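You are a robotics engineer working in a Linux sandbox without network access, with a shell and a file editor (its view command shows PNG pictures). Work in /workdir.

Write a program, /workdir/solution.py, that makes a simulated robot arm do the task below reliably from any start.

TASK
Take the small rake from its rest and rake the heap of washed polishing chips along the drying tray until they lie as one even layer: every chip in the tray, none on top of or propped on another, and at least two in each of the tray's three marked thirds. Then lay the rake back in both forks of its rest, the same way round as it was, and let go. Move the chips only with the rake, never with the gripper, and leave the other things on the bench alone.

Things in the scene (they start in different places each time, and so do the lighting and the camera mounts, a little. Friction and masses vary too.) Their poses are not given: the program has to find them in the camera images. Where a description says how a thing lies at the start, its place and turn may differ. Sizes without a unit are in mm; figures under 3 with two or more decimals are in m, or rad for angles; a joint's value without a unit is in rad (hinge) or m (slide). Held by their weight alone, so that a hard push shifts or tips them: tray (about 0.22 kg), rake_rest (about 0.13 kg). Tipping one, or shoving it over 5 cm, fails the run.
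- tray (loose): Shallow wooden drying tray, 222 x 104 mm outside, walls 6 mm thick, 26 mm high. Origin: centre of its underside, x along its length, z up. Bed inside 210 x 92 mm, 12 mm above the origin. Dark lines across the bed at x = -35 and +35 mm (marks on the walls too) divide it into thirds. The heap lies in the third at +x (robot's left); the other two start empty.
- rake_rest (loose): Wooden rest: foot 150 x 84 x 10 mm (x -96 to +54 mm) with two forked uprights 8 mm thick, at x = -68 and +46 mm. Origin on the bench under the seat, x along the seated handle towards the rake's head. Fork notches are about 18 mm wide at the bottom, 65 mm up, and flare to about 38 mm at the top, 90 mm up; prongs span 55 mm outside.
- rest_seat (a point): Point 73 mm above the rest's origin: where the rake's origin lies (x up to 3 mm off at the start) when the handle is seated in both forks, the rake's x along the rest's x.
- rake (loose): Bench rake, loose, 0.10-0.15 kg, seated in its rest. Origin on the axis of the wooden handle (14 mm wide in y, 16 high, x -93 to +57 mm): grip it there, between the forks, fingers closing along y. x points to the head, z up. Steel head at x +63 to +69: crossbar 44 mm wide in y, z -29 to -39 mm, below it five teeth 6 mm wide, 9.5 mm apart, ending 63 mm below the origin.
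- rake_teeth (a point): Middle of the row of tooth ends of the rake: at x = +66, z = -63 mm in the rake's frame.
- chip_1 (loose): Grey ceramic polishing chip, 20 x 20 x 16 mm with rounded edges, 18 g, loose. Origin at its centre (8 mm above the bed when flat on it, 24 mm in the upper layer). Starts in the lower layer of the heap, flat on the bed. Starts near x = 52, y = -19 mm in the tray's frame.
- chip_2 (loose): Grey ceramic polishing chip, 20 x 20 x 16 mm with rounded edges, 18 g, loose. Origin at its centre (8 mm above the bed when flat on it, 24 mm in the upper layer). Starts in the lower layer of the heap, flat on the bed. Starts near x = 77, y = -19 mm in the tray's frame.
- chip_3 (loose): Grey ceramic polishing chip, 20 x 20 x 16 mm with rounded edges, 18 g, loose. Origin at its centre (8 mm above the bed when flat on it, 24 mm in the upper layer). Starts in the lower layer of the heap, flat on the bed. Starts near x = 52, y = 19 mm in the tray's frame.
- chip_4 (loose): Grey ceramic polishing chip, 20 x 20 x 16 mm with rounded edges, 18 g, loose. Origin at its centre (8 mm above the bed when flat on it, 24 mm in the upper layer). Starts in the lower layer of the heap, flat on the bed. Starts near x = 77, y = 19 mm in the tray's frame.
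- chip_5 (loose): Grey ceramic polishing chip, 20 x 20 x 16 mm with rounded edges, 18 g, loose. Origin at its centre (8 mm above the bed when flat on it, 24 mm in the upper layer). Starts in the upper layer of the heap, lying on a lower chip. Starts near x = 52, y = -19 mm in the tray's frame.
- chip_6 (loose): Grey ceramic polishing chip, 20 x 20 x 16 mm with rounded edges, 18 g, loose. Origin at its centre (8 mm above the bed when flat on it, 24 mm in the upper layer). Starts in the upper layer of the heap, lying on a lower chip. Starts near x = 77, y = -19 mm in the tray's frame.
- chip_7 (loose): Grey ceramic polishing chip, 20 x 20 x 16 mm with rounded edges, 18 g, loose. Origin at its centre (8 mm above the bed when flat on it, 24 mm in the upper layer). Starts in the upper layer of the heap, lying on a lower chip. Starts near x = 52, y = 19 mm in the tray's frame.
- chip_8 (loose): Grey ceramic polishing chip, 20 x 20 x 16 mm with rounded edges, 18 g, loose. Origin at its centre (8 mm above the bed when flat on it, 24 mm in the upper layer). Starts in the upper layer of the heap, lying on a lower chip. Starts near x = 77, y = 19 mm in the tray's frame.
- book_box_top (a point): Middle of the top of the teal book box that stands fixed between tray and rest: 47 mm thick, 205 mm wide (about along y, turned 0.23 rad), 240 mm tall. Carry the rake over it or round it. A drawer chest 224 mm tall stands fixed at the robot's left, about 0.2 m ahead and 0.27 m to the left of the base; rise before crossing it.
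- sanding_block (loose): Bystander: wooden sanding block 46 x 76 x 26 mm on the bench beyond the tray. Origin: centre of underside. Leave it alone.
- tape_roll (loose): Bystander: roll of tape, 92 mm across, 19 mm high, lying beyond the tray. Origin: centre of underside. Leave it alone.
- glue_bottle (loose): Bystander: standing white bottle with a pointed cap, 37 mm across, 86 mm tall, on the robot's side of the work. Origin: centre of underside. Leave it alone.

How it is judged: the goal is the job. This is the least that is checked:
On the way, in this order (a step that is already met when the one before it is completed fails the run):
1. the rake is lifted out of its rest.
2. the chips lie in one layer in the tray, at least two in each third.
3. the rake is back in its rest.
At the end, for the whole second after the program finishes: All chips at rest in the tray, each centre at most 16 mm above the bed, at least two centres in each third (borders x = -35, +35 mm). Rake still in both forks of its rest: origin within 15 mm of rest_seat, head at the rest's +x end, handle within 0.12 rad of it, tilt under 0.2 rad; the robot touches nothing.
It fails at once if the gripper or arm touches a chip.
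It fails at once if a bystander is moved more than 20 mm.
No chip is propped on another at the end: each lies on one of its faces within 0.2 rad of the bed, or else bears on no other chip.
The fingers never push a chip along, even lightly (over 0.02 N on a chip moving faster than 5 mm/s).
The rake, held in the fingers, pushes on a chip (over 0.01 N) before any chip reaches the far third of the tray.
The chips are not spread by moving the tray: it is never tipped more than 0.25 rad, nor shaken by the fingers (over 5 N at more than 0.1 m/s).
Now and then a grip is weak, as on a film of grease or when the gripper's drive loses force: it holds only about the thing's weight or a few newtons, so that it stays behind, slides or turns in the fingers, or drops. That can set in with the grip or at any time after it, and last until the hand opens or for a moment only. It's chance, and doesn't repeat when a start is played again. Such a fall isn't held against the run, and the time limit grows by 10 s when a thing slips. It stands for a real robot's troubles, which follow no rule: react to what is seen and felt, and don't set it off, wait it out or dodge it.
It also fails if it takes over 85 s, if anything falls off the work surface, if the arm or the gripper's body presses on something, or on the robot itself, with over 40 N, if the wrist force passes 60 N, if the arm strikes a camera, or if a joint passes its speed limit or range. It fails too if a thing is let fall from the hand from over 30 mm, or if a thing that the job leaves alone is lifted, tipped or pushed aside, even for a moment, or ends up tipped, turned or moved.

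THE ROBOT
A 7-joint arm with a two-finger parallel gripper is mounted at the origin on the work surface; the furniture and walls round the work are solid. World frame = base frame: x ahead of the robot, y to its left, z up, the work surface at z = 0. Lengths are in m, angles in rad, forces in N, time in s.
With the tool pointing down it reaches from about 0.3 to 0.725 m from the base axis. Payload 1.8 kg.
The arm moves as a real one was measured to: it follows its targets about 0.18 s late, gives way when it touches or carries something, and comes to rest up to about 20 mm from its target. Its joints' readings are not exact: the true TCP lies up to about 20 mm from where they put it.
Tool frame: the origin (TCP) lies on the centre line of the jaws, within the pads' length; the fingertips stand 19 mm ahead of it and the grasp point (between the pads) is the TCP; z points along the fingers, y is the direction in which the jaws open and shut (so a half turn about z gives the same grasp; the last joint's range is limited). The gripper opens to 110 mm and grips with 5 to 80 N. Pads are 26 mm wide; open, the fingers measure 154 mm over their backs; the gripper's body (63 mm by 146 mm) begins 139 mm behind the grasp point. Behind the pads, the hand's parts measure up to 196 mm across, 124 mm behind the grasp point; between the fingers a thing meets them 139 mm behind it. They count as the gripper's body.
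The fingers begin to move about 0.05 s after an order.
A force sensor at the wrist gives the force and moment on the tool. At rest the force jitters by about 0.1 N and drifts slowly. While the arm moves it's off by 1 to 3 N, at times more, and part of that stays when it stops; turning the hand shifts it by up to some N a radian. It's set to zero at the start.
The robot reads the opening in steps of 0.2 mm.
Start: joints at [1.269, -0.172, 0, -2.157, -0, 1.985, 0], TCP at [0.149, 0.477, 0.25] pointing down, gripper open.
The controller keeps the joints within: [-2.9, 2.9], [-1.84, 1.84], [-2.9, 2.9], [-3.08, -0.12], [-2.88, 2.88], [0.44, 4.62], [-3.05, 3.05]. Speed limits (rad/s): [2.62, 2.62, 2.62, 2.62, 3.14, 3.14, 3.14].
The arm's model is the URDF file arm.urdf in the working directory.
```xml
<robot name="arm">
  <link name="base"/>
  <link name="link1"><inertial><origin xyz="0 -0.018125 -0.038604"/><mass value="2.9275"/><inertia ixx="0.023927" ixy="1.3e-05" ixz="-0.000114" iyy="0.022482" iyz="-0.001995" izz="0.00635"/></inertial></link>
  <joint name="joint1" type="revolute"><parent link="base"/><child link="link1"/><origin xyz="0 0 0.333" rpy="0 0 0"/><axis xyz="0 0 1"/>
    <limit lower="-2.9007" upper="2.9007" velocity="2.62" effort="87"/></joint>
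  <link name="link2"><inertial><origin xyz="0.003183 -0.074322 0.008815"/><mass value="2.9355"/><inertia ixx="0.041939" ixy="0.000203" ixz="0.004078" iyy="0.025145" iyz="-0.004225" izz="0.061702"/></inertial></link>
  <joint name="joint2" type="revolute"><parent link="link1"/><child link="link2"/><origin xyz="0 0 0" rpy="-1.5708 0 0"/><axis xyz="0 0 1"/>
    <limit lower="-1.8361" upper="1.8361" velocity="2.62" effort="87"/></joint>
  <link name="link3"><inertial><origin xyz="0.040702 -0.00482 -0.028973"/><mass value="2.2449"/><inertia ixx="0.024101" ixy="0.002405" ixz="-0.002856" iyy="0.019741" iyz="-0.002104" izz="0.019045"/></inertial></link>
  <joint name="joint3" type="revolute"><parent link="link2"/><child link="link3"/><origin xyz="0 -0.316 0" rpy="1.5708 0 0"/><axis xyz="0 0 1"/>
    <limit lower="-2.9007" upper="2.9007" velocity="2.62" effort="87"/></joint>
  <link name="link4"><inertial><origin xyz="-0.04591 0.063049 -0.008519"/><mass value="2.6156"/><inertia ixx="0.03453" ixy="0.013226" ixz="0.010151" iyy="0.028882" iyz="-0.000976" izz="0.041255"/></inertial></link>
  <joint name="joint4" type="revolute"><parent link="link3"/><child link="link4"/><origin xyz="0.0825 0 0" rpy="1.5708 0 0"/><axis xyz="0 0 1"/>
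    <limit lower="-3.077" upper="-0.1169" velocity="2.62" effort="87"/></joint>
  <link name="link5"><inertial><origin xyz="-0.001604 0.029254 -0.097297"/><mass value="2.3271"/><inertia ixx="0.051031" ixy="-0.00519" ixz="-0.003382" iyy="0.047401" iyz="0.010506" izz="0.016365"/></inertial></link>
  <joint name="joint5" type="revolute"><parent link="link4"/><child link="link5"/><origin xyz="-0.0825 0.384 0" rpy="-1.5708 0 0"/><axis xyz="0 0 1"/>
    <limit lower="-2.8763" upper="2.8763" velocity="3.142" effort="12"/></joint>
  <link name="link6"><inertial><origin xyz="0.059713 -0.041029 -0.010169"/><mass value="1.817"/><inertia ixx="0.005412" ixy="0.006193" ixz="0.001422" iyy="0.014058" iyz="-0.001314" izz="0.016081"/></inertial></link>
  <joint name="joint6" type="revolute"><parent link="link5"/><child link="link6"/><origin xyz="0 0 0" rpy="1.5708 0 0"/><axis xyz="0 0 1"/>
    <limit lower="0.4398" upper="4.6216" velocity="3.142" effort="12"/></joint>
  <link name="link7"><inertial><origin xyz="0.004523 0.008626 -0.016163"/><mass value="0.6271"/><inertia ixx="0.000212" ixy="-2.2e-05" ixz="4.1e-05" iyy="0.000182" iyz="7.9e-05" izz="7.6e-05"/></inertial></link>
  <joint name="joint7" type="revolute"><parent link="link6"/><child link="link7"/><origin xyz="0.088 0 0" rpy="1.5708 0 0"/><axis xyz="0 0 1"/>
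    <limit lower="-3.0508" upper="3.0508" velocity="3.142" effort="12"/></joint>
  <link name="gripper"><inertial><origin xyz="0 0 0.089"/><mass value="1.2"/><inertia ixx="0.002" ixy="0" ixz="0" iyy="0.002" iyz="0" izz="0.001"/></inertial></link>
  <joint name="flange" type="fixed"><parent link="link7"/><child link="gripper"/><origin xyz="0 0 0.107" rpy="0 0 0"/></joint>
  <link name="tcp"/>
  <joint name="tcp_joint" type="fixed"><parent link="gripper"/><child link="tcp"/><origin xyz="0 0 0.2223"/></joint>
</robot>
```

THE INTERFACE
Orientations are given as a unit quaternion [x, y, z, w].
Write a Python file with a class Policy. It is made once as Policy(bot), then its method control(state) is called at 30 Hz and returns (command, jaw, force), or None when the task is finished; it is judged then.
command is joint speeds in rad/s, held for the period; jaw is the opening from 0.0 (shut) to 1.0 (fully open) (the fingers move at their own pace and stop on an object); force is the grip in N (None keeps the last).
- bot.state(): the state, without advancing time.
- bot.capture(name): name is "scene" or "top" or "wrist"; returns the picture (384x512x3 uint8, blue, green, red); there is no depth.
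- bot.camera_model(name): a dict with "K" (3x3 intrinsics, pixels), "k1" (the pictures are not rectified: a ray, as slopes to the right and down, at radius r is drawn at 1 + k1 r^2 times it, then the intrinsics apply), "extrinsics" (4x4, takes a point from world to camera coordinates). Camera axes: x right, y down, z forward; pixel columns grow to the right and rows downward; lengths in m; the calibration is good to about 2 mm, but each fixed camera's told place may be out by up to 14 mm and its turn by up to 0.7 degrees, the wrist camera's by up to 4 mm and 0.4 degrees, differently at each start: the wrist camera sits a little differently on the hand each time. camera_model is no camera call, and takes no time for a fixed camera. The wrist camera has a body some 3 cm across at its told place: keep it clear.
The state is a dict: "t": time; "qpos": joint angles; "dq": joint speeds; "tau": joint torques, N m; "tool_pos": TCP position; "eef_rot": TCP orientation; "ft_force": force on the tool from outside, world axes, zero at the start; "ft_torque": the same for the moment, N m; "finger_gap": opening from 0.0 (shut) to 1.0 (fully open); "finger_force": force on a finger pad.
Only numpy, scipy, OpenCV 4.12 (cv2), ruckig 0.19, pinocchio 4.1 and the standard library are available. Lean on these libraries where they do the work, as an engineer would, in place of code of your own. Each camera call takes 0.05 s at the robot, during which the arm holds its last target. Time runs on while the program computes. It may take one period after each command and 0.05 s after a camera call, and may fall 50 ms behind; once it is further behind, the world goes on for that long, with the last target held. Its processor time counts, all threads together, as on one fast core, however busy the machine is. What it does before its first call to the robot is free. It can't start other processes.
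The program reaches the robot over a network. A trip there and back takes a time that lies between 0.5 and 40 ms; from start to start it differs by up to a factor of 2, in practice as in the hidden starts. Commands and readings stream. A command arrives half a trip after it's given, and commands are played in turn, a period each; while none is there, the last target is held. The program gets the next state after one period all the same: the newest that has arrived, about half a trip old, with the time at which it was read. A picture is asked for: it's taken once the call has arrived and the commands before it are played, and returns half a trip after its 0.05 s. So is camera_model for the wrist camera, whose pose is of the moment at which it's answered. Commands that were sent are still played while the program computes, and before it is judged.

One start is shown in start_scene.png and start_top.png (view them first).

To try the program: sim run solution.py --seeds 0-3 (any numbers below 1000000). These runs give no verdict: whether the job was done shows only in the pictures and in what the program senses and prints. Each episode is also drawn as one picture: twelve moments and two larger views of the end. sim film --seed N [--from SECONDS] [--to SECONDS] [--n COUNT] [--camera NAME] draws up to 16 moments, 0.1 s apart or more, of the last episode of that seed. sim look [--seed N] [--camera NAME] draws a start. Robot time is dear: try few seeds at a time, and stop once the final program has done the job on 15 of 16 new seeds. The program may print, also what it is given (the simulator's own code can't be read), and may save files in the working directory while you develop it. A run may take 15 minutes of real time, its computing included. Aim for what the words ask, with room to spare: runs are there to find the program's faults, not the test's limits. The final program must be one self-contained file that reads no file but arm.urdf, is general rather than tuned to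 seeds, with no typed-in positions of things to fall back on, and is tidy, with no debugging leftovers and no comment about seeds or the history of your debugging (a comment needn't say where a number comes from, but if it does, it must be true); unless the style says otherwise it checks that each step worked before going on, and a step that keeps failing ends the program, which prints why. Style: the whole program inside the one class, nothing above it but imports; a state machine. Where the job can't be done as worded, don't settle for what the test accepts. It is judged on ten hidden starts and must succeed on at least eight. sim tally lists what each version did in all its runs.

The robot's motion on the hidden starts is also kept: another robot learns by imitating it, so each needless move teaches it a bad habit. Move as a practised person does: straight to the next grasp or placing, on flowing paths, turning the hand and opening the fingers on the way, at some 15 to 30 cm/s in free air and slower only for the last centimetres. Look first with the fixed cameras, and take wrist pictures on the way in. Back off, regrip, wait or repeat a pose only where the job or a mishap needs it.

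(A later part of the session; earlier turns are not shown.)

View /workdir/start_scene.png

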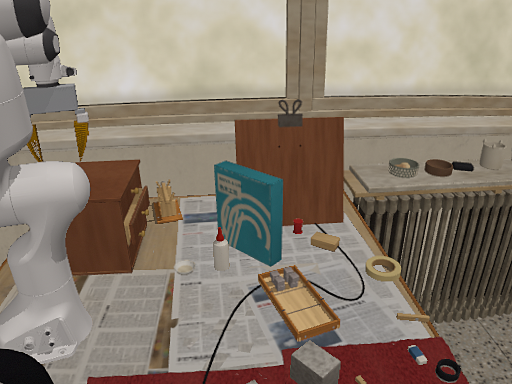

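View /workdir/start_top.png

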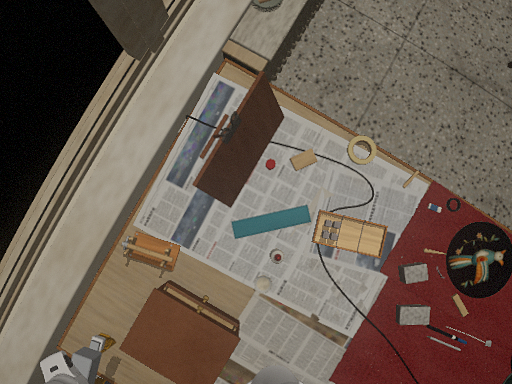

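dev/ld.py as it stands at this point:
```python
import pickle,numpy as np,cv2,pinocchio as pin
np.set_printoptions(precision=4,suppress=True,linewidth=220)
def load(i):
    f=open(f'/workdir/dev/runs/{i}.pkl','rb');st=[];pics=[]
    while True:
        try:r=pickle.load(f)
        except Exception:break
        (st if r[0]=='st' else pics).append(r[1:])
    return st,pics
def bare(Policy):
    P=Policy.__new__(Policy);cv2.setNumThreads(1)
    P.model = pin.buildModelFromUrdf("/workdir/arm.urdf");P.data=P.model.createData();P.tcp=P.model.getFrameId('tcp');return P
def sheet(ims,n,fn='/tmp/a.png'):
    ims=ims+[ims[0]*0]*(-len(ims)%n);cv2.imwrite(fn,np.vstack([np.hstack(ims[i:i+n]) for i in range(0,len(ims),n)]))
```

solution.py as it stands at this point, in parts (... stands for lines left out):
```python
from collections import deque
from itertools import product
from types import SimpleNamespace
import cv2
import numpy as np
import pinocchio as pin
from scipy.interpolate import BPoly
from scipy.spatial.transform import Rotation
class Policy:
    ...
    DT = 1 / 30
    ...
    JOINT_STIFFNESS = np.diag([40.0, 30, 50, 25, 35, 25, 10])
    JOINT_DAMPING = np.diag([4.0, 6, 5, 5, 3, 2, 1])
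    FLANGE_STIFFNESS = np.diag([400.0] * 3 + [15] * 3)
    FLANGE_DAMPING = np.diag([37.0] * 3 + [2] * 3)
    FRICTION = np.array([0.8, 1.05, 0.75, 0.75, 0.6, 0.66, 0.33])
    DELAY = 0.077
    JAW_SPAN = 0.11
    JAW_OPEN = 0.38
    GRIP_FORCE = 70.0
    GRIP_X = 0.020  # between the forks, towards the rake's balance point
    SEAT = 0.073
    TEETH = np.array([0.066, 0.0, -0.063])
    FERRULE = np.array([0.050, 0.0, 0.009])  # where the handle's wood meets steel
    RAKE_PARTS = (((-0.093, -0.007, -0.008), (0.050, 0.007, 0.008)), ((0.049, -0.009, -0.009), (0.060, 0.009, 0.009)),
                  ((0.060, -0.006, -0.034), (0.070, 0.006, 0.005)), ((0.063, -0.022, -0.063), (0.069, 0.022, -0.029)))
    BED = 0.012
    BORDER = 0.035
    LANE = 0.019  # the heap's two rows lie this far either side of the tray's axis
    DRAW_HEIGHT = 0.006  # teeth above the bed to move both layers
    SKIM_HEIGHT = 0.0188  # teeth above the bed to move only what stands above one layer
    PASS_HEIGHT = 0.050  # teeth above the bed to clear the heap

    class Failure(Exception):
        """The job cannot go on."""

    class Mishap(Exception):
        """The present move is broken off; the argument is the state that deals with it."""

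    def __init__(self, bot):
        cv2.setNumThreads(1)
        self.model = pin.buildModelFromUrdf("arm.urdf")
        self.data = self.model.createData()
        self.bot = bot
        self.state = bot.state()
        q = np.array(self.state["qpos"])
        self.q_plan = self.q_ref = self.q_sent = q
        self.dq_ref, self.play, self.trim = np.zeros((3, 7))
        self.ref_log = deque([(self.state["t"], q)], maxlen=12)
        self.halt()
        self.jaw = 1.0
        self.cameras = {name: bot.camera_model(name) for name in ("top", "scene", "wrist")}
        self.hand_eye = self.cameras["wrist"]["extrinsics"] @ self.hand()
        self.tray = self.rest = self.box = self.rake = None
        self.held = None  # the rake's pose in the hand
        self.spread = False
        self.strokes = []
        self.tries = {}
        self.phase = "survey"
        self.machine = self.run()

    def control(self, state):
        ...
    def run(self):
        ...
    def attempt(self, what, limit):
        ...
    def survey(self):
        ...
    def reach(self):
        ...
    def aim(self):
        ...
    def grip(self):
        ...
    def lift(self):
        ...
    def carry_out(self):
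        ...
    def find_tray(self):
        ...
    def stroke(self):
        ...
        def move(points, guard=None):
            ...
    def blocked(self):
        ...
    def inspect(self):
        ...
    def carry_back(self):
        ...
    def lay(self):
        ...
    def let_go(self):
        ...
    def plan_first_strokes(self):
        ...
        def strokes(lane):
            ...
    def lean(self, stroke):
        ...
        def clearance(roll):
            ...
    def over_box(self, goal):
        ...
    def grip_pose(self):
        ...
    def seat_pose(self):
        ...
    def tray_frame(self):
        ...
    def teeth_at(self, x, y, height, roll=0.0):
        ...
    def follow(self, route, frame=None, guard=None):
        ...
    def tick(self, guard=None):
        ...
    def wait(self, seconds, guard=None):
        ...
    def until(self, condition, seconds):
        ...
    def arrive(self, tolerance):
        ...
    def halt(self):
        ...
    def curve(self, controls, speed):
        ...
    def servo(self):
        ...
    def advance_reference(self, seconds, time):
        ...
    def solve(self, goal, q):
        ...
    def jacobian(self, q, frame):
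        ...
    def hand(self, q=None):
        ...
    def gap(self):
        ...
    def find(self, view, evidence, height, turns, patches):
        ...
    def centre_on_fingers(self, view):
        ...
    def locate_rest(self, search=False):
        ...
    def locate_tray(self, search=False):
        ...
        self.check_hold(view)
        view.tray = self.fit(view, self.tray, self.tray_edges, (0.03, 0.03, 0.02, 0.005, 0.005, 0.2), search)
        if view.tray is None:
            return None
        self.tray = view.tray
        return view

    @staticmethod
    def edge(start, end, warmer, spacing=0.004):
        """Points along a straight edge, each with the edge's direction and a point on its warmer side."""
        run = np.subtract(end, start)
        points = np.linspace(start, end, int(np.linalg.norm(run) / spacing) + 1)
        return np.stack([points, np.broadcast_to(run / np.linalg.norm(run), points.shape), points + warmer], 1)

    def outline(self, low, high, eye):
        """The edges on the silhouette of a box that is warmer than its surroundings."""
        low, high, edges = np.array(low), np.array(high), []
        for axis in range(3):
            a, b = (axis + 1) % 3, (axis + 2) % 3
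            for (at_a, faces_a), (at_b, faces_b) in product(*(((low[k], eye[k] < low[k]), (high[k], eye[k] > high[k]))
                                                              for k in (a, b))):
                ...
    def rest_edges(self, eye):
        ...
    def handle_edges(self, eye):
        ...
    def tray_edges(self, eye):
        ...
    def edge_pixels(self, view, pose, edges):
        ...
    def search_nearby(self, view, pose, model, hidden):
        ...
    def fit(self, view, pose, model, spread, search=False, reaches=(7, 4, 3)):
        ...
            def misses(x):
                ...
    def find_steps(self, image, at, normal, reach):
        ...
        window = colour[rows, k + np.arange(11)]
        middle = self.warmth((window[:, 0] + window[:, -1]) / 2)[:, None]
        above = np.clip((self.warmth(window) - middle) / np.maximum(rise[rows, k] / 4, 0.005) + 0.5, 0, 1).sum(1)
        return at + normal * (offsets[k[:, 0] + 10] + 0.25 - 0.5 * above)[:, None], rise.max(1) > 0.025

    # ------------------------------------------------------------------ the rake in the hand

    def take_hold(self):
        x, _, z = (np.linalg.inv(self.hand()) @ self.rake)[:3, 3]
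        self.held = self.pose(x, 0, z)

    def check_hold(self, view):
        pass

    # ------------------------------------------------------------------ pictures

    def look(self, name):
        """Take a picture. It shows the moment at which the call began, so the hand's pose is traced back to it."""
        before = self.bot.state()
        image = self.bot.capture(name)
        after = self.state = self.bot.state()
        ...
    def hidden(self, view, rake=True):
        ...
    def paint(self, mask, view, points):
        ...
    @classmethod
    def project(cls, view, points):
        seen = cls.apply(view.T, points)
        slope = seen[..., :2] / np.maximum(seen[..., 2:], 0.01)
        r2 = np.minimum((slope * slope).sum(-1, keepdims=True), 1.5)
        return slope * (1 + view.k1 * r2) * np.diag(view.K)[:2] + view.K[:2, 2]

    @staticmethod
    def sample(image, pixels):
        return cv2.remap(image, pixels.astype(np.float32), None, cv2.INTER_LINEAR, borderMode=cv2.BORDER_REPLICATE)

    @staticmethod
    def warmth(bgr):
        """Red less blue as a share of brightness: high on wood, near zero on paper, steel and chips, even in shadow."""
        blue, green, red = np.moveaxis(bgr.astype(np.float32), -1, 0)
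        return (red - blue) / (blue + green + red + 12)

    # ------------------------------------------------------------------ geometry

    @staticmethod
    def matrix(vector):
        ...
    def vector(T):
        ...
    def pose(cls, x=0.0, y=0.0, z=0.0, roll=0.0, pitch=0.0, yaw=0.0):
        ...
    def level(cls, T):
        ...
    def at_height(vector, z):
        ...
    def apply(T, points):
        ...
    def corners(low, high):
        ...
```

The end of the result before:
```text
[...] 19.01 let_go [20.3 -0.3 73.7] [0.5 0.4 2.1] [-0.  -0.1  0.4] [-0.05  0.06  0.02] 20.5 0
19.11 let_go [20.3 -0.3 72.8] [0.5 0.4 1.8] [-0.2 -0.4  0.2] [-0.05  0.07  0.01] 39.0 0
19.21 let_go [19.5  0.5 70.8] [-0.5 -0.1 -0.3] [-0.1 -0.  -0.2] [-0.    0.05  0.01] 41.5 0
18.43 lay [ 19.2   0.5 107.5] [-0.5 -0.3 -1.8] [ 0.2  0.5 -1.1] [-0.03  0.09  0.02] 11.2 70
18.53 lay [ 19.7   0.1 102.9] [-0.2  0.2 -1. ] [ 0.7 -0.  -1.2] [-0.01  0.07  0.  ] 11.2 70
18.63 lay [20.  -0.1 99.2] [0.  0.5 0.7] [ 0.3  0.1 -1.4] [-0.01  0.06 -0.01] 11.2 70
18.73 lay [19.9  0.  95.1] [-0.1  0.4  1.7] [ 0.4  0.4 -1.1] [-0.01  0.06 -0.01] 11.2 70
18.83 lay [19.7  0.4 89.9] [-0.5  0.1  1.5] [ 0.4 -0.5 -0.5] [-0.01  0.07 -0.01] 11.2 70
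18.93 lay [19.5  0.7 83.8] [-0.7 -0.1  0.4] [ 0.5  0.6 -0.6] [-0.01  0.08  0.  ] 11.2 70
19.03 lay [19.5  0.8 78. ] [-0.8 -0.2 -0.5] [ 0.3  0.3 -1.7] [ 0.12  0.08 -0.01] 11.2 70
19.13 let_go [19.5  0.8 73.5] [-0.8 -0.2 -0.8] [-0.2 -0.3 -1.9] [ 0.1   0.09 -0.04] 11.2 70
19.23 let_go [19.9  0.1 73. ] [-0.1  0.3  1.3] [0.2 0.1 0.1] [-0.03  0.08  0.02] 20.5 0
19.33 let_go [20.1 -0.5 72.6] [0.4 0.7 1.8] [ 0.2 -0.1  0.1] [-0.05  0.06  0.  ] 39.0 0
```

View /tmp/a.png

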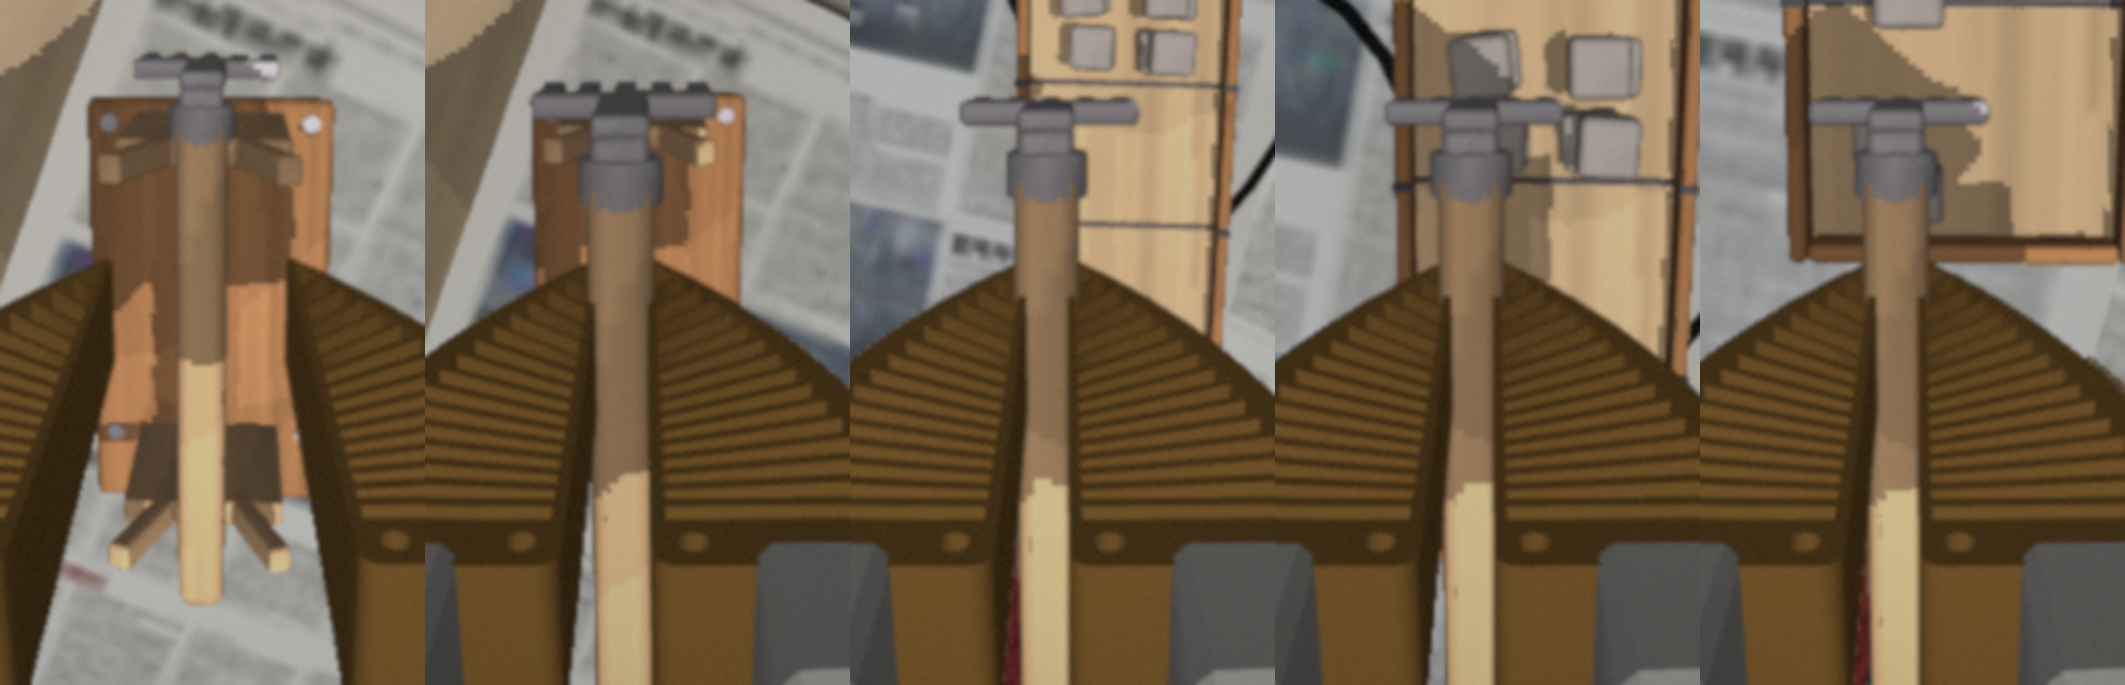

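```bash
cd /workdir; python - <<'E'
s=open('solution.py').read()
a=s.index("    def take_hold(self):"); b=s.index("    # ------------------------------------------------------------------ pictures")
s=s[:a]+'''    def take_hold(self, held):
        self.held, self.held_gap, self.ferrule, self.weak_for = held, self.gap(), None, 0.0

    def check_hold(self, view):
        """See whether the rake has moved in the fingers. Allow for a first small slip; for more, regrip in the rest."""
        ferrule = self.ferrule_row(view)
        if self.ferrule is None:
            self.ferrule = ferrule
        if abs(ferrule - self.ferrule) < 1.2 and abs(view.gap - self.held_gap) < 0.0012:
            return
        before, self.held = self.held, self.match_held(view)
        self.held_gap, self.ferrule = view.gap, self.ferrule_row(view)
        _, _, z, _, pitch, _ = self.vector(self.held)
        moved = np.linalg.norm(self.apply(self.held, self.TEETH) - self.apply(before, self.TEETH))
        print(f"{self.state['t']:.1f} s: the rake slipped; its teeth moved {1000 * moved:.0f} mm")
        self.slips += moved > 0.004
        if (self.slips > 1 or abs(pitch) > 0.25 or z < -0.008) and self.phase not in self.HOMEWARD and not self.spread:
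            raise self.Mishap("retreat")

    def ferrule_row(self, view):
        """The picture row of the ferrule's edge, which stays put as long as the rake does."""
        along = np.arange(0.012, -0.012, -0.00025)
        line = self.project(view, self.apply(view.hand @ self.held, self.FERRULE + np.outer(along, (1, 0, 0))))
        warm = self.warmth(self.sample(view.image.astype(np.float32), line + np.outer(range(-3, 4), (1, 0))[:, None]).mean(0))
        rise = warm[8:] - warm[:-8]
        return np.average(line[4:-4, 1], weights=np.maximum(rise - 0.6 * rise.max(), 0) + 1e-9)

    def match_held(self, view):
        """The rake's pose in the hand after it has turned about the jaws' axis or slid between the pads."""
        hidden = self.hidden(view, rake=False)
        hidden[:, np.abs(np.arange(hidden.shape[1]) - self.project(view, view.hand[:3, 3])[0]) < 6] = 0
        pitch = self.vector(self.held)[4]
        pivot = np.linalg.inv(self.held)

        def poses(slips):
            T = self.matrices(np.c_[slips[:, 0], 0 * slips[:, 0], slips[:, 1], 0 * slips[:, 0], slips[:, 2], 0 * slips[:, 0]])
            return T @ self.held

        def score(slips):
            return (self.rake_match(view, view.hand @ poses(slips), hidden)
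                    - 5.0 * abs(slips[:, 0]) - 4.0 * abs(slips[:, 1]) - 0.03 * abs(slips[:, 2]))
        grid = np.array(list(product((-0.008, -0.004, -0.002, 0, 0.002, 0.004, 0.008), (0, -0.006, -0.012, -0.02),
                                     np.arange(-0.9, 0.91, 0.05) )))
        best, _ = self.climb(score, grid[score(grid).argmax()], np.array([0.001, 0.002, 0.03]))
        return poses(best[None])[0]

    def climb(self, score, start, step, rounds=5, size=100):
        """Random local search with a shrinking step. Returns the best point and its score."""
        for _ in range(rounds):
            tried = start + step * np.vstack([0 * start, self.random.standard_normal((size, len(start)))])
            scores = score(tried)
            start, step = tried[scores.argmax()], 0.7 * step
        return start, scores.max()

    def rake_match(self, view, poses, hidden):
        """How well the picture shows the rake, as rods of wood and steel, in each pose: up to 1 for a perfect match."""
        rods = [((-0.085, 0, 0), (0.045, 0, 0), 0.007, 12), ((0.052, 0, 0), (0.058, 0, 0), 0.0085, 3),
                ((0.066, -0.020, -0.032), (0.066, -0.010, -0.032), 0.003, 5),
                ((0.066, 0.010, -0.032), (0.066, 0.020, -0.032), 0.003, 5)]
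        # Each feature: a point, the rod's direction there, the edge's distance, and which way it lies (across, along).
        features = [(*point, *np.subtract(end, start), radius, side, 0) for start, end, radius, count in rods
                    for point in np.linspace(start, end, count) for side in (-1, 1)]
        features += [(0.066, y, -0.060, 0, 0, -1, 0.003, 0, 1) for y in np.linspace(-0.019, 0.019, 5)]
        features += [(0.066, y, -0.052, 0, 0, -1, 0.003, side, 0) for y in (-0.019, 0.019) for side in (-1, 1)]
        features += [(x, y, -0.032, 0, y, 0, 0, 0, 1) for x in (0.065, 0.066, 0.067) for y in (-0.022, 0.022)]
        features += [(0.050, y, 0.009, -1, 0, 0, 0, 0, 1) for y in np.linspace(-0.003, 0.003, 8)]
        features += [(-0.093, y, 0, -1, 0, 0, 0, 0, 1) for y in (-0.002, 0.002)]
        features = np.array(features)
        points, axes, (radius, across, along) = features[:, :3], features[:, 3:6], features[:, 6:].T[..., None]
        turn = poses[:, :3, :3].transpose(0, 2, 1)
        world = points @ turn + poses[:, None, :3, 3]
        at = self.project(view, world)
        axis = self.project(view, world + 0.001 * axes / np.linalg.norm(axes, axis=1, keepdims=True) @ turn) - at
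        axis /= np.linalg.norm(axis, axis=2, keepdims=True) + 1e-9
        out = across * axis[..., ::-1] * (1, -1) + along * axis
        at = at + out * radius * view.K[0, 0] / self.apply(view.T, world)[..., 2:]
        image = view.image.astype(np.float32)
        inner, outer = self.sample(image, at - 1.5 * out), self.sample(image, at + 1.5 * out)
        contrast = (abs(inner - outer).sum(2) / (inner + outer + 5).sum(2) / 0.25
                    + abs(self.warmth(inner) - self.warmth(outer)) / 0.12)
        wood = np.clip((self.warmth(inner) - 0.06) / 0.06, 0, 1)
        right = np.where(points[:, 0] < 0.049, wood, 1 - wood)
        return np.where(self.sample(hidden, at) > 0, 0.3, right * (0.3 + np.tanh(contrast)) / 1.3).mean(1)

    # ------------------------------------------------------------------ the chips
    # A chip is a row (x, y, yaw, roll, pitch, lift, half sizes) in the tray's frame; lift is its lowest point's height.

    def chip_evidence(self, view):
        """Pixels that look into the tray, and for each how surely it shows a chip and not wood (0 to 1)."""
        blank = np.zeros(view.image.shape[:2], np.uint8)
        inside = self.paint(blank.copy(), view, self.apply(view.tray, self.corners((-0.105, -0.046, 0.026), (0.105, 0.046, 0.026))))
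        for x in (-self.BORDER, self.BORDER):
            self.paint(blank, view, self.apply(view.tray, self.corners((x - 0.0017, -0.046, self.BED), (x + 0.0017, 0.046, self.BED))))
        inside = (inside > 0) & (blank == 0) & (self.hidden(view) == 0)
        image = view.image.astype(np.float32)
        blue, green, red = cv2.split(cv2.GaussianBlur(image, (0, 0), 0.8) if view.name == "wrist" else image)
        yellow = ((red + green) / 2 - blue) / (blue + green + red + 12)
        grey = min(np.percentile(yellow[inside], 6), 0.05)
        wood = np.clip(cv2.dilate(yellow, np.ones((7, 7))), grey + 0.04, max(np.median(yellow[inside]), grey + 0.04))
        chip = np.clip(((wood - yellow) / (wood - grey) - 0.15) / 0.7, 0, 1)
        return chip, inside

    def chip_frames(self, chips):
        """The chips' centres and turns."""
        turn = Rotation.from_euler("xyz", chips[:, [3, 4, 2]]).as_matrix()
        height = (abs(turn[:, 2]) * (chips[:, 6:] - self.ROUNDING)).sum(1) + self.ROUNDING
        return np.c_[chips[:, :2], self.BED + chips[:, 5] + height], turn

    def chip_cover(self, view, chips, pixels):
        """How far each chip's silhouette covers each pixel (0 to 1)."""
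        centre, turn = self.chip_frames(chips)
        arms = (turn * (chips[:, None, 6:] - self.ROUNDING)).transpose(0, 2, 1)
        drawn = self.project(view, self.apply(view.tray, centre[:, None] + np.concatenate([arms, -arms], 1)))
        at, arms = drawn.mean(1), (drawn[:, :3] - drawn[:, 3:]) / 2
        sides = np.array([[1, 0, 0], [0, 1, 0], [0, 0, 1], [1, 1, 0], [1, -1, 0]]) @ arms
        normals = sides[..., ::-1] * (1, -1) / (np.linalg.norm(sides, axis=2, keepdims=True) + 1e-9)
        reach = (abs(normals @ arms.transpose(0, 2, 1)).sum(2)
                 + self.ROUNDING * view.K[0, 0] / self.apply(view.T @ view.tray, centre)[:, 2:])
        outside = (abs(normals @ pixels.T - normals @ at[..., None]) - reach[..., None]).max(1)
        return np.clip(0.5 - outside / (3.0 if view.name == "wrist" else 1.5), 0, 1)

    def chip_overlap(self, chips, others):
        """How deep each chip is in each of the others; negative for a gap."""
        (centre, turn), (other_centre, other_turn) = self.chip_frames(chips), self.chip_frames(others)
        apart = other_centre - centre[:, None]
        cosines = abs(np.einsum("aij,bik->abjk", turn, other_turn))
        own, other = chips[:, None, 6:] - self.ROUNDING, others[None, :, 6:] - self.ROUNDING
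        along_own = own + (cosines * other[:, :, None]).sum(3) - abs(np.einsum("abi,aij->abj", apart, turn))
        along_other = other + (cosines * own[..., None]).sum(2) - abs(np.einsum("abi,bij->abj", apart, other_turn))
        return np.minimum(along_own, along_other).min(2) + 2 * self.ROUNDING

    def guess_chips(self, views):
        """Eight flat chips laid one by one on the best-matching places of a plan of the bed."""
        step = 0.0015
        X, Y = np.mgrid[-0.12:0.12:step, -0.06:0.06:step]
        total, count = np.zeros((2, *X.shape), np.float32)
        for view in views:
            at = self.project(view, self.apply(view.tray, np.dstack([X, Y, np.full_like(X, self.BED + 0.011)])))
            seen = self.sample(view.inside.astype(np.float32), at) * (1.0 if view.name == "wrist" else 0.15)
            total, count = total + seen * (2 * self.sample(view.chip, at) - 1), count + seen
        plan = np.where((abs(X) < 0.105) & (abs(Y) < 0.046), total / (count + 0.1), -1).astype(np.float32)

        def from_centre(u, v, yaw):
            return np.maximum(abs(u * np.cos(yaw) + v * np.sin(yaw)), abs(v * np.cos(yaw) - u * np.sin(yaw)))
        yaws = np.arange(-0.75, 0.75, 0.25)
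        kernels = [np.interp(from_centre(*np.mgrid[-11:12, -11:12] * step, yaw), (0.0085, 0.011, 0.013, 0.014), (1, -0.4, -0.4, 0))
                   for yaw in yaws]
        chips = []
        for _ in range(8):
            scores = np.array([cv2.filter2D(plan, -1, kernel) for kernel in kernels])
            k, i, j = np.unravel_index(scores.argmax(), scores.shape)
            chips.append([X[i, j], Y[i, j], yaws[k], 0, 0, 0, *self.FLAT])
            plan[from_centre(X - X[i, j], Y - Y[i, j], yaws[k]) < 0.0095] = -0.5
        return np.array(chips)

    def fit_chip(self, views, others, guesses, free, rounds=3):
        """Refine several guesses at one chip against the silhouettes, the others held. Returns them and their misfits."""
        near = []
        for view in views:
            at = self.project(view, self.apply(view.tray, self.chip_frames(guesses)[0]))
            reach = 0.021 * view.K[0, 0] / (view.T @ view.tray)[2, 3]
            pick = (abs(view.pixels - at[:, None]) < reach).all(2).any(0)
            near.append((view, view.pixels[pick], view.seen[pick], self.chip_cover(view, others, view.pixels[pick]).max(0)))

        def misses(chips):
            parts = [np.maximum(self.chip_cover(view, chips, pixels), covered) - seen for view, pixels, seen, covered in near]
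            return np.hstack(parts + [1000 * np.maximum(self.chip_overlap(chips, others) - 0.0005, 0)])
        steps = np.eye(9)[:free] * (0.0003, 0.0003, 0.03, 0.03, 0.03, 0, 0, 0, 0)
        for _ in range(rounds if free else 0):
            miss = misses((guesses[:, None] + np.vstack([np.zeros(9), steps])).reshape(-1, 9)).reshape(len(guesses), free + 1, -1)
            J = miss[:, 1:] - miss[:, :1]
            change = np.linalg.solve(J @ J.transpose(0, 2, 1) + 0.05 * np.eye(free), -J @ miss[:, 0, :, None])[..., 0]
            guesses = guesses + np.clip(change, -8, 8) @ steps
        return guesses, (misses(guesses) ** 2).sum(1)

    def find_chips(self, views):
        """Fit eight chips to the views, a little each period. Returns them and the share of chip pixels left unexplained."""
        for view in views:
            view.chip, view.inside = self.chip_evidence(view)
            stride = 2 if view.name == "wrist" else 1
            rows, columns = stride * np.array(np.nonzero(view.inside[::stride, ::stride]))
            view.pixels, view.seen = np.c_[columns, rows].astype(float), view.chip[rows, columns]
            yield
        chips = self.guess_chips(views)
        for sweep, i in product(range(3), range(8)):
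            others = np.delete(chips, i, 0)
            guesses = np.array([np.r_[chips[i, :6], size] for size in (self.FLAT, *self.ON_EDGE)])
            guesses, misfit = self.fit_chip(views, others, guesses if sweep else guesses[:1], 3, 2)
            chips[i] = guesses[misfit.argmin()]
            if i % 2:
                yield
        self.gains = np.zeros(8)
        for i in np.arange(8)[::-1]:
            others = np.delete(chips, i, 0)
            if self.chip_overlap(chips[i:i + 1], others).max() < -0.006:
                continue
            piled = np.c_[others[:, :3], np.tile((0, 0, 0.016, *self.FLAT), (7, 1))]
            piled = piled[self.fit_chip(views, others, piled, 0)[1].argmin()]
            tilted = [np.r_[chips[i, :3], roll, pitch, 0, self.FLAT] for roll, pitch in ((0.6, 0), (-0.6, 0), (0, 0.6), (0, -0.6))]
            guesses = np.vstack([self.fit_chip(views, others, np.array(tilted), 5)[0], self.fit_chip(views, others, piled[None], 3)[0]])
            guesses, misfit = self.fit_chip(views, others, np.vstack([chips[i], guesses]), 0)
            self.gains[i] = misfit[0] - misfit[1:].min()
            misfit[1:] += self.DOUBT
            chips[i] = guesses[misfit.argmin()]
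            yield
        unexplained = sum(((self.chip_cover(v, chips, v.pixels).max(0) - v.seen) ** 2).sum() for v in views)
        return chips, unexplained / sum(v.seen.sum() for v in views)

'''+s[b:]
s=s.replace('''    class Failure''','''    FLAT = (0.010, 0.010, 0.008)  # a chip's half sizes
    ON_EDGE = ((0.008, 0.010, 0.010), (0.010, 0.008, 0.010))
    ROUNDING = 0.002
    DOUBT = 12.0  # misfit, in pixels, that a tilted or piled chip must save to be believed
    HOMEWARD = ("retreat", "carry_back", "lay")

    class Failure''')
s=s.replace('''    @staticmethod
    def vector(T)''','''    @staticmethod
    def matrices(vectors):
        T = np.tile(np.eye(4), (len(vectors), 1, 1))
        T[:, :3, :3], T[:, :3, 3] = Rotation.from_euler("xyz", vectors[:, 3:]).as_matrix(), vectors[:, :3]
        return T

    @staticmethod
    def vector(T)''')
s=s.replace("        self.tries = {}\n","        self.tries = {}\n        self.slips = 0\n        self.random = np.random.default_rng(0)\n")
open('solution.py','w').write(s)
E
cat > dev/t_held.py <<'E'
import sys,time;sys.path[:0]=['dev','.']
from ld import *; from solution import Policy
P=bare(Policy);P.random=np.random.default_rng(0)
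for r in sys.argv[1:]:
    st,pics=load(r);print(r)
    for t,v,i in pics:
        if v.name!='wrist' or i['held'] is None:continue
        P.held=i['held'];t0=time.process_time();H=P.match_held(v);t0=time.process_time()-t0
        print('%.1f'%t,round(P.ferrule_row(v),2),P.vector(H)[[0,2,4]],(P.apply(H,P.TEETH)-P.apply(P.held,P.TEETH))*1e3,P.rake_match(v,v.hand@np.array([H,P.held]),P.hidden(v,False)),round(t0,3))
E
python dev/t_held.py 952 c02 792 0
cat > dev/t_chips.py <<'E'
import sys,time;sys.path[:0]=['dev','.']
from ld import *; from solution import Policy
P=bare(Policy);out=[]
def drain(g):
    n=0;m=0
    while True:
        t=time.process_time()
        try:next(g);n+=1;m=max(m,time.process_time()-t)
        except StopIteration as e:return e.value,n,m
for r in sys.argv[1:]:
  st,pics=load(r);groups=[];cur=[]
  for p in pics:
    if p[2]['phase']=='inspect':
        cur.append(p)
        if p[1].name=='scene':groups.append(cur);cur=[]
  for g in groups:
    views=[]
    for t,v,i in g:
        P.held=i['held'];T=i['tray']
        if v.name=='scene':T=T.copy();T[2,3]=0
        v.tray=P.fit(v,T,P.tray_edges,(.03,.03,.02 if v.name=='wrist' else .005,.005,.005,.2),v.name=='scene',(7,4,3) if v.name=='wrist' else (3,2,2))
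        if v.tray is not None:views.append(v)
        else:print('no fit',v.name,P.dbg)
    t=time.process_time();(chips,un),n,m=drain(P.find_chips(views));print(r,round(un,3),n,round(m,3),round(time.process_time()-t,2))
    o=np.argsort(-chips[:,0]);print('  ',' '.join('(%.0f,%.0f,%s g%.0f)'%(c[0]*1e3,c[1]*1e3,'P' if c[5] else 'T%.1f,%.1f'%tuple(c[3:5]) if c[3:5].any() else 'f' if c[8]<.009 else 'e',k) for c,k in zip(chips[o],P.gains[o])))
    row=[]
    for v in views:
        c=P.project(v,v.tray[:3,3]+[0,0,.02]);s=(130,260) if v.name=='wrist' else (130,104);im=v.image.copy()
        Y,X=np.nonzero(v.inside);d=np.zeros_like(im);cov=P.chip_cover(v,chips,np.c_[X,Y].astype(float)).max(0);d[Y,X]=np.c_[60+cov*0,cov*195+60,v.chip[Y,X]*195+60]
        for k in(im,d):row.append(cv2.resize(cv2.getRectSubPix(k,s,(c[0],c[1])),(int(s[0]*390/s[1]),390),interpolation=cv2.INTER_CUBIC))
    row=np.hstack(row);out.append(np.pad(row,((0,0),(0,2150-row.shape[1]),(0,0))));cv2.putText(out[-1],r,(5,20),0,.7,(0,0,255),2)
sheet(out,1)
E
OMP_NUM_THREADS=1 python dev/t_chips.py 792 952 c02
```

View /tmp/a.png

```text
952
4.6 194.29 [-0.0187  0.0029  0.0035] [0.6129 0.     0.3721] [0.6966 0.6473] 0.039
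7.2 190.26 [-0.0178  0.004   0.0806] [-3.5458  0.     -3.4614] [0.6699 0.4973] 0.034
7.9 190.18 [-0.0178  0.0039  0.0773] [-3.2386  0.     -3.354 ] [0.6545 0.4977] 0.034
11.1 190.2 [-0.0177  0.0041  0.0841] [-3.6589  0.     -3.5881] [0.6924 0.5094] 0.034
12.3 190.17 [-0.0179  0.004   0.083 ] [-3.7535  0.     -3.624 ] [0.6626 0.5053] 0.035
13.9 190.23 [-0.0177  0.004   0.0833] [-3.6201  0.     -3.5917] [0.6722 0.514 ] 0.035
14.4 190.18 [-0.0178  0.0038  0.0814] [-3.5243  0.     -3.6768] [0.6858 0.525 ] 0.036
14.7 190.22 [-0.0177  0.0039  0.0789] [-3.333   0.     -3.4164] [0.6517 0.5093] 0.035
15.1 190.28 [-0.0179  0.0041  0.0838] [-3.8205  0.     -3.5251] [0.6465 0.4966] 0.035
18.1 190.33 [-0.018   0.0039  0.0802] [-3.7046  0.     -3.5403] [0.7268 0.556 ] 0.035
18.7 190.39 [-0.0177  0.0039  0.0784] [-3.239   0.     -3.4115] [0.6931 0.5596] 0.035
c02
4.5 193.32 [-0.0184  0.0023 -0.0009] [1.1825 0.     0.2206] [0.7333 0.6175] 0.035
6.9 193.24 [-0.0184  0.0017 -0.0004] [ 1.0898  0.     -0.3732] [0.7131 0.5701] 0.034
7.6 193.26 [-0.0184  0.0021  0.0035] [ 0.8931  0.     -0.3095] [0.6807 0.5371] 0.034
10.7 193.28 [-0.0182  0.0024  0.0015] [1.2016 0.     0.1316] [0.6882 0.5021] 0.033
12.0 193.25 [-0.0183  0.0023  0.0001] [1.2306 0.     0.1852] [0.6923 0.5157] 0.034
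13.6 193.3 [-0.0185  0.0015 -0.0026] [ 1.1457  0.     -0.4292] [0.6869 0.5364] 0.034
14.1 193.27 [-0.0183  0.0023 -0.0009] [1.275  0.     0.1863] [0.6788 0.4919] 0.034
14.4 193.25 [-0.0184  0.0021  0.0015] [ 1.0113  0.     -0.1462] [0.6565 0.4871] 0.034
14.8 193.26 [-0.0183  0.0021 -0.0004] [1.1936 0.     0.036 ] [0.7128 0.5514] 0.034
17.6 193.33 [-0.0183  0.0022 -0.    ] [1.2254 0.     0.0783] [0.7399 0.6039] 0.033
18.2 193.37 [-0.0185  0.002  -0.0039] [1.2682 0.     0.0941] [0.728 0.616] 0.034
792
4.6 194.99 [-0.0191  0.0017 -0.0142] [1.5551 0.     0.8755] [0.7334 0.6878] 0.037
6.8 194.9 [-0.0191  0.0021 -0.0055] [0.9635 0.     0.6319] [0.72   0.6362] 0.036
7.5 194.83 [-0.019   0.002  -0.0033] [0.9561 0.     0.4464] [0.6921 0.5988] 0.034
10.7 194.78 [-0.019   0.0024 -0.0036] [0.9853 0.     0.8602] [0.7062 0.5825] 0.035
11.9 194.75 [-0.019   0.0027 -0.0056] [1.1101 0.     1.2752] [0.6973 0.5853] 0.035
13.5 194.83 [-0.0191  0.0023 -0.0051] [0.9866 0.     0.7989] [0.7111 0.606 ] 0.035
14.0 194.81 [-0.019   0.0015 -0.0175] [1.8141 0.     0.8662] [0.6912 0.5964] 0.035
14.3 194.86 [-0.0191  0.0021 -0.0048] [0.9501 0.     0.6356] [0.6934 0.6111] 0.034
14.7 194.86 [-0.0193  0.001  -0.0113] [ 1.1528  0.     -0.0145] [0.7061 0.5946] 0.036
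17.4 194.91 [-0.0191  0.0016 -0.0146] [1.5606 0.     0.7781] [0.7388 0.6697] 0.036
17.9 195.03 [-0.0191  0.0022 -0.0067] [1.0397 0.     0.8821] [0.7256 0.692 ] 0.035
0
4.4 174.29 [-0.0086  0.0018  0.0038] [ 0.8602  0.     -1.3921] [0.6748 0.5502] 0.039
5.6 174.27 [-0.0083  0.003   0.0068] [ 0.9926  0.     -0.3534] [0.7599 0.5384] 0.034
7.6 174.22 [-0.0085  0.0034  0.023 ] [-0.2394  0.     -0.9767] [0.687  0.5469] 0.035
8.3 174.24 [-0.0085  0.0028  0.0007] [ 1.1877  0.     -0.1451] [0.7191 0.5409] 0.034
8.7 174.25 [-0.0084  0.0025  0.0105] [ 0.6277  0.     -1.1131] [0.7349 0.5626] 0.037
12.0 176.95 [-0.0081  0.003  -0.0769] [6.2891 0.     5.345 ] [0.6836 0.4401] 0.036
13.4 176.92 [-0.0084  0.0022 -0.067 ] [5.3574 0.     3.8832] [0.7124 0.5337] 0.037
14.0 177.02 [-0.0084  0.002  -0.0692] [5.5505 0.     3.8436] [0.7144 0.448 ] 0.037
16.5 177.19 [-0.0083  0.0028 -0.0697] [5.6057 0.     4.6038] [0.7038 0.446 ] 0.035
17.6 177.43 [-0.0084  0.0023 -0.0681] [5.4396 0.     4.013 ] [0.7045 0.5517] 0.036
20.5 177.16 [-0.0084  0.0024 -0.0708] [5.5471 0.     4.3049] [0.7298 0.4676] 0.034
22.4 175.15 [-0.0087  0.0008 -0.0124] [ 1.757   0.     -1.2355] [0.6956 0.4888] 0.035
23.8 157.99 [-0.0014  0.0043  0.1346] [-0.7587  0.     -6.875 ] [0.4672 0.3048] 0.033
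792 0.119 24 0.054 0.31
   (78,-19,f g2) (53,-15,f g1) (27,-18,e g-17) (12,-15,e g-9) (-5,23,f g-7) (-25,18,f g-4) (-48,22,e g-12) (-67,20,e g-0)
952 0.035 24 0.055 0.3
   (77,-21,f g4) (52,-15,f g1) (18,-14,f g1) (0,-9,e g-2) (-13,20,f g-7) (-33,17,f g-9) (-78,22,e g-7) (-95,19,e g-3)
c02 0.042 24 0.053 0.31
   (76,20,f g5) (52,17,f g3) (26,21,e g-27) (12,8,e g-13) (-8,-15,f g-13) (-28,-17,f g-4) (-54,-18,f g-0) (-78,-14,e g9)
```

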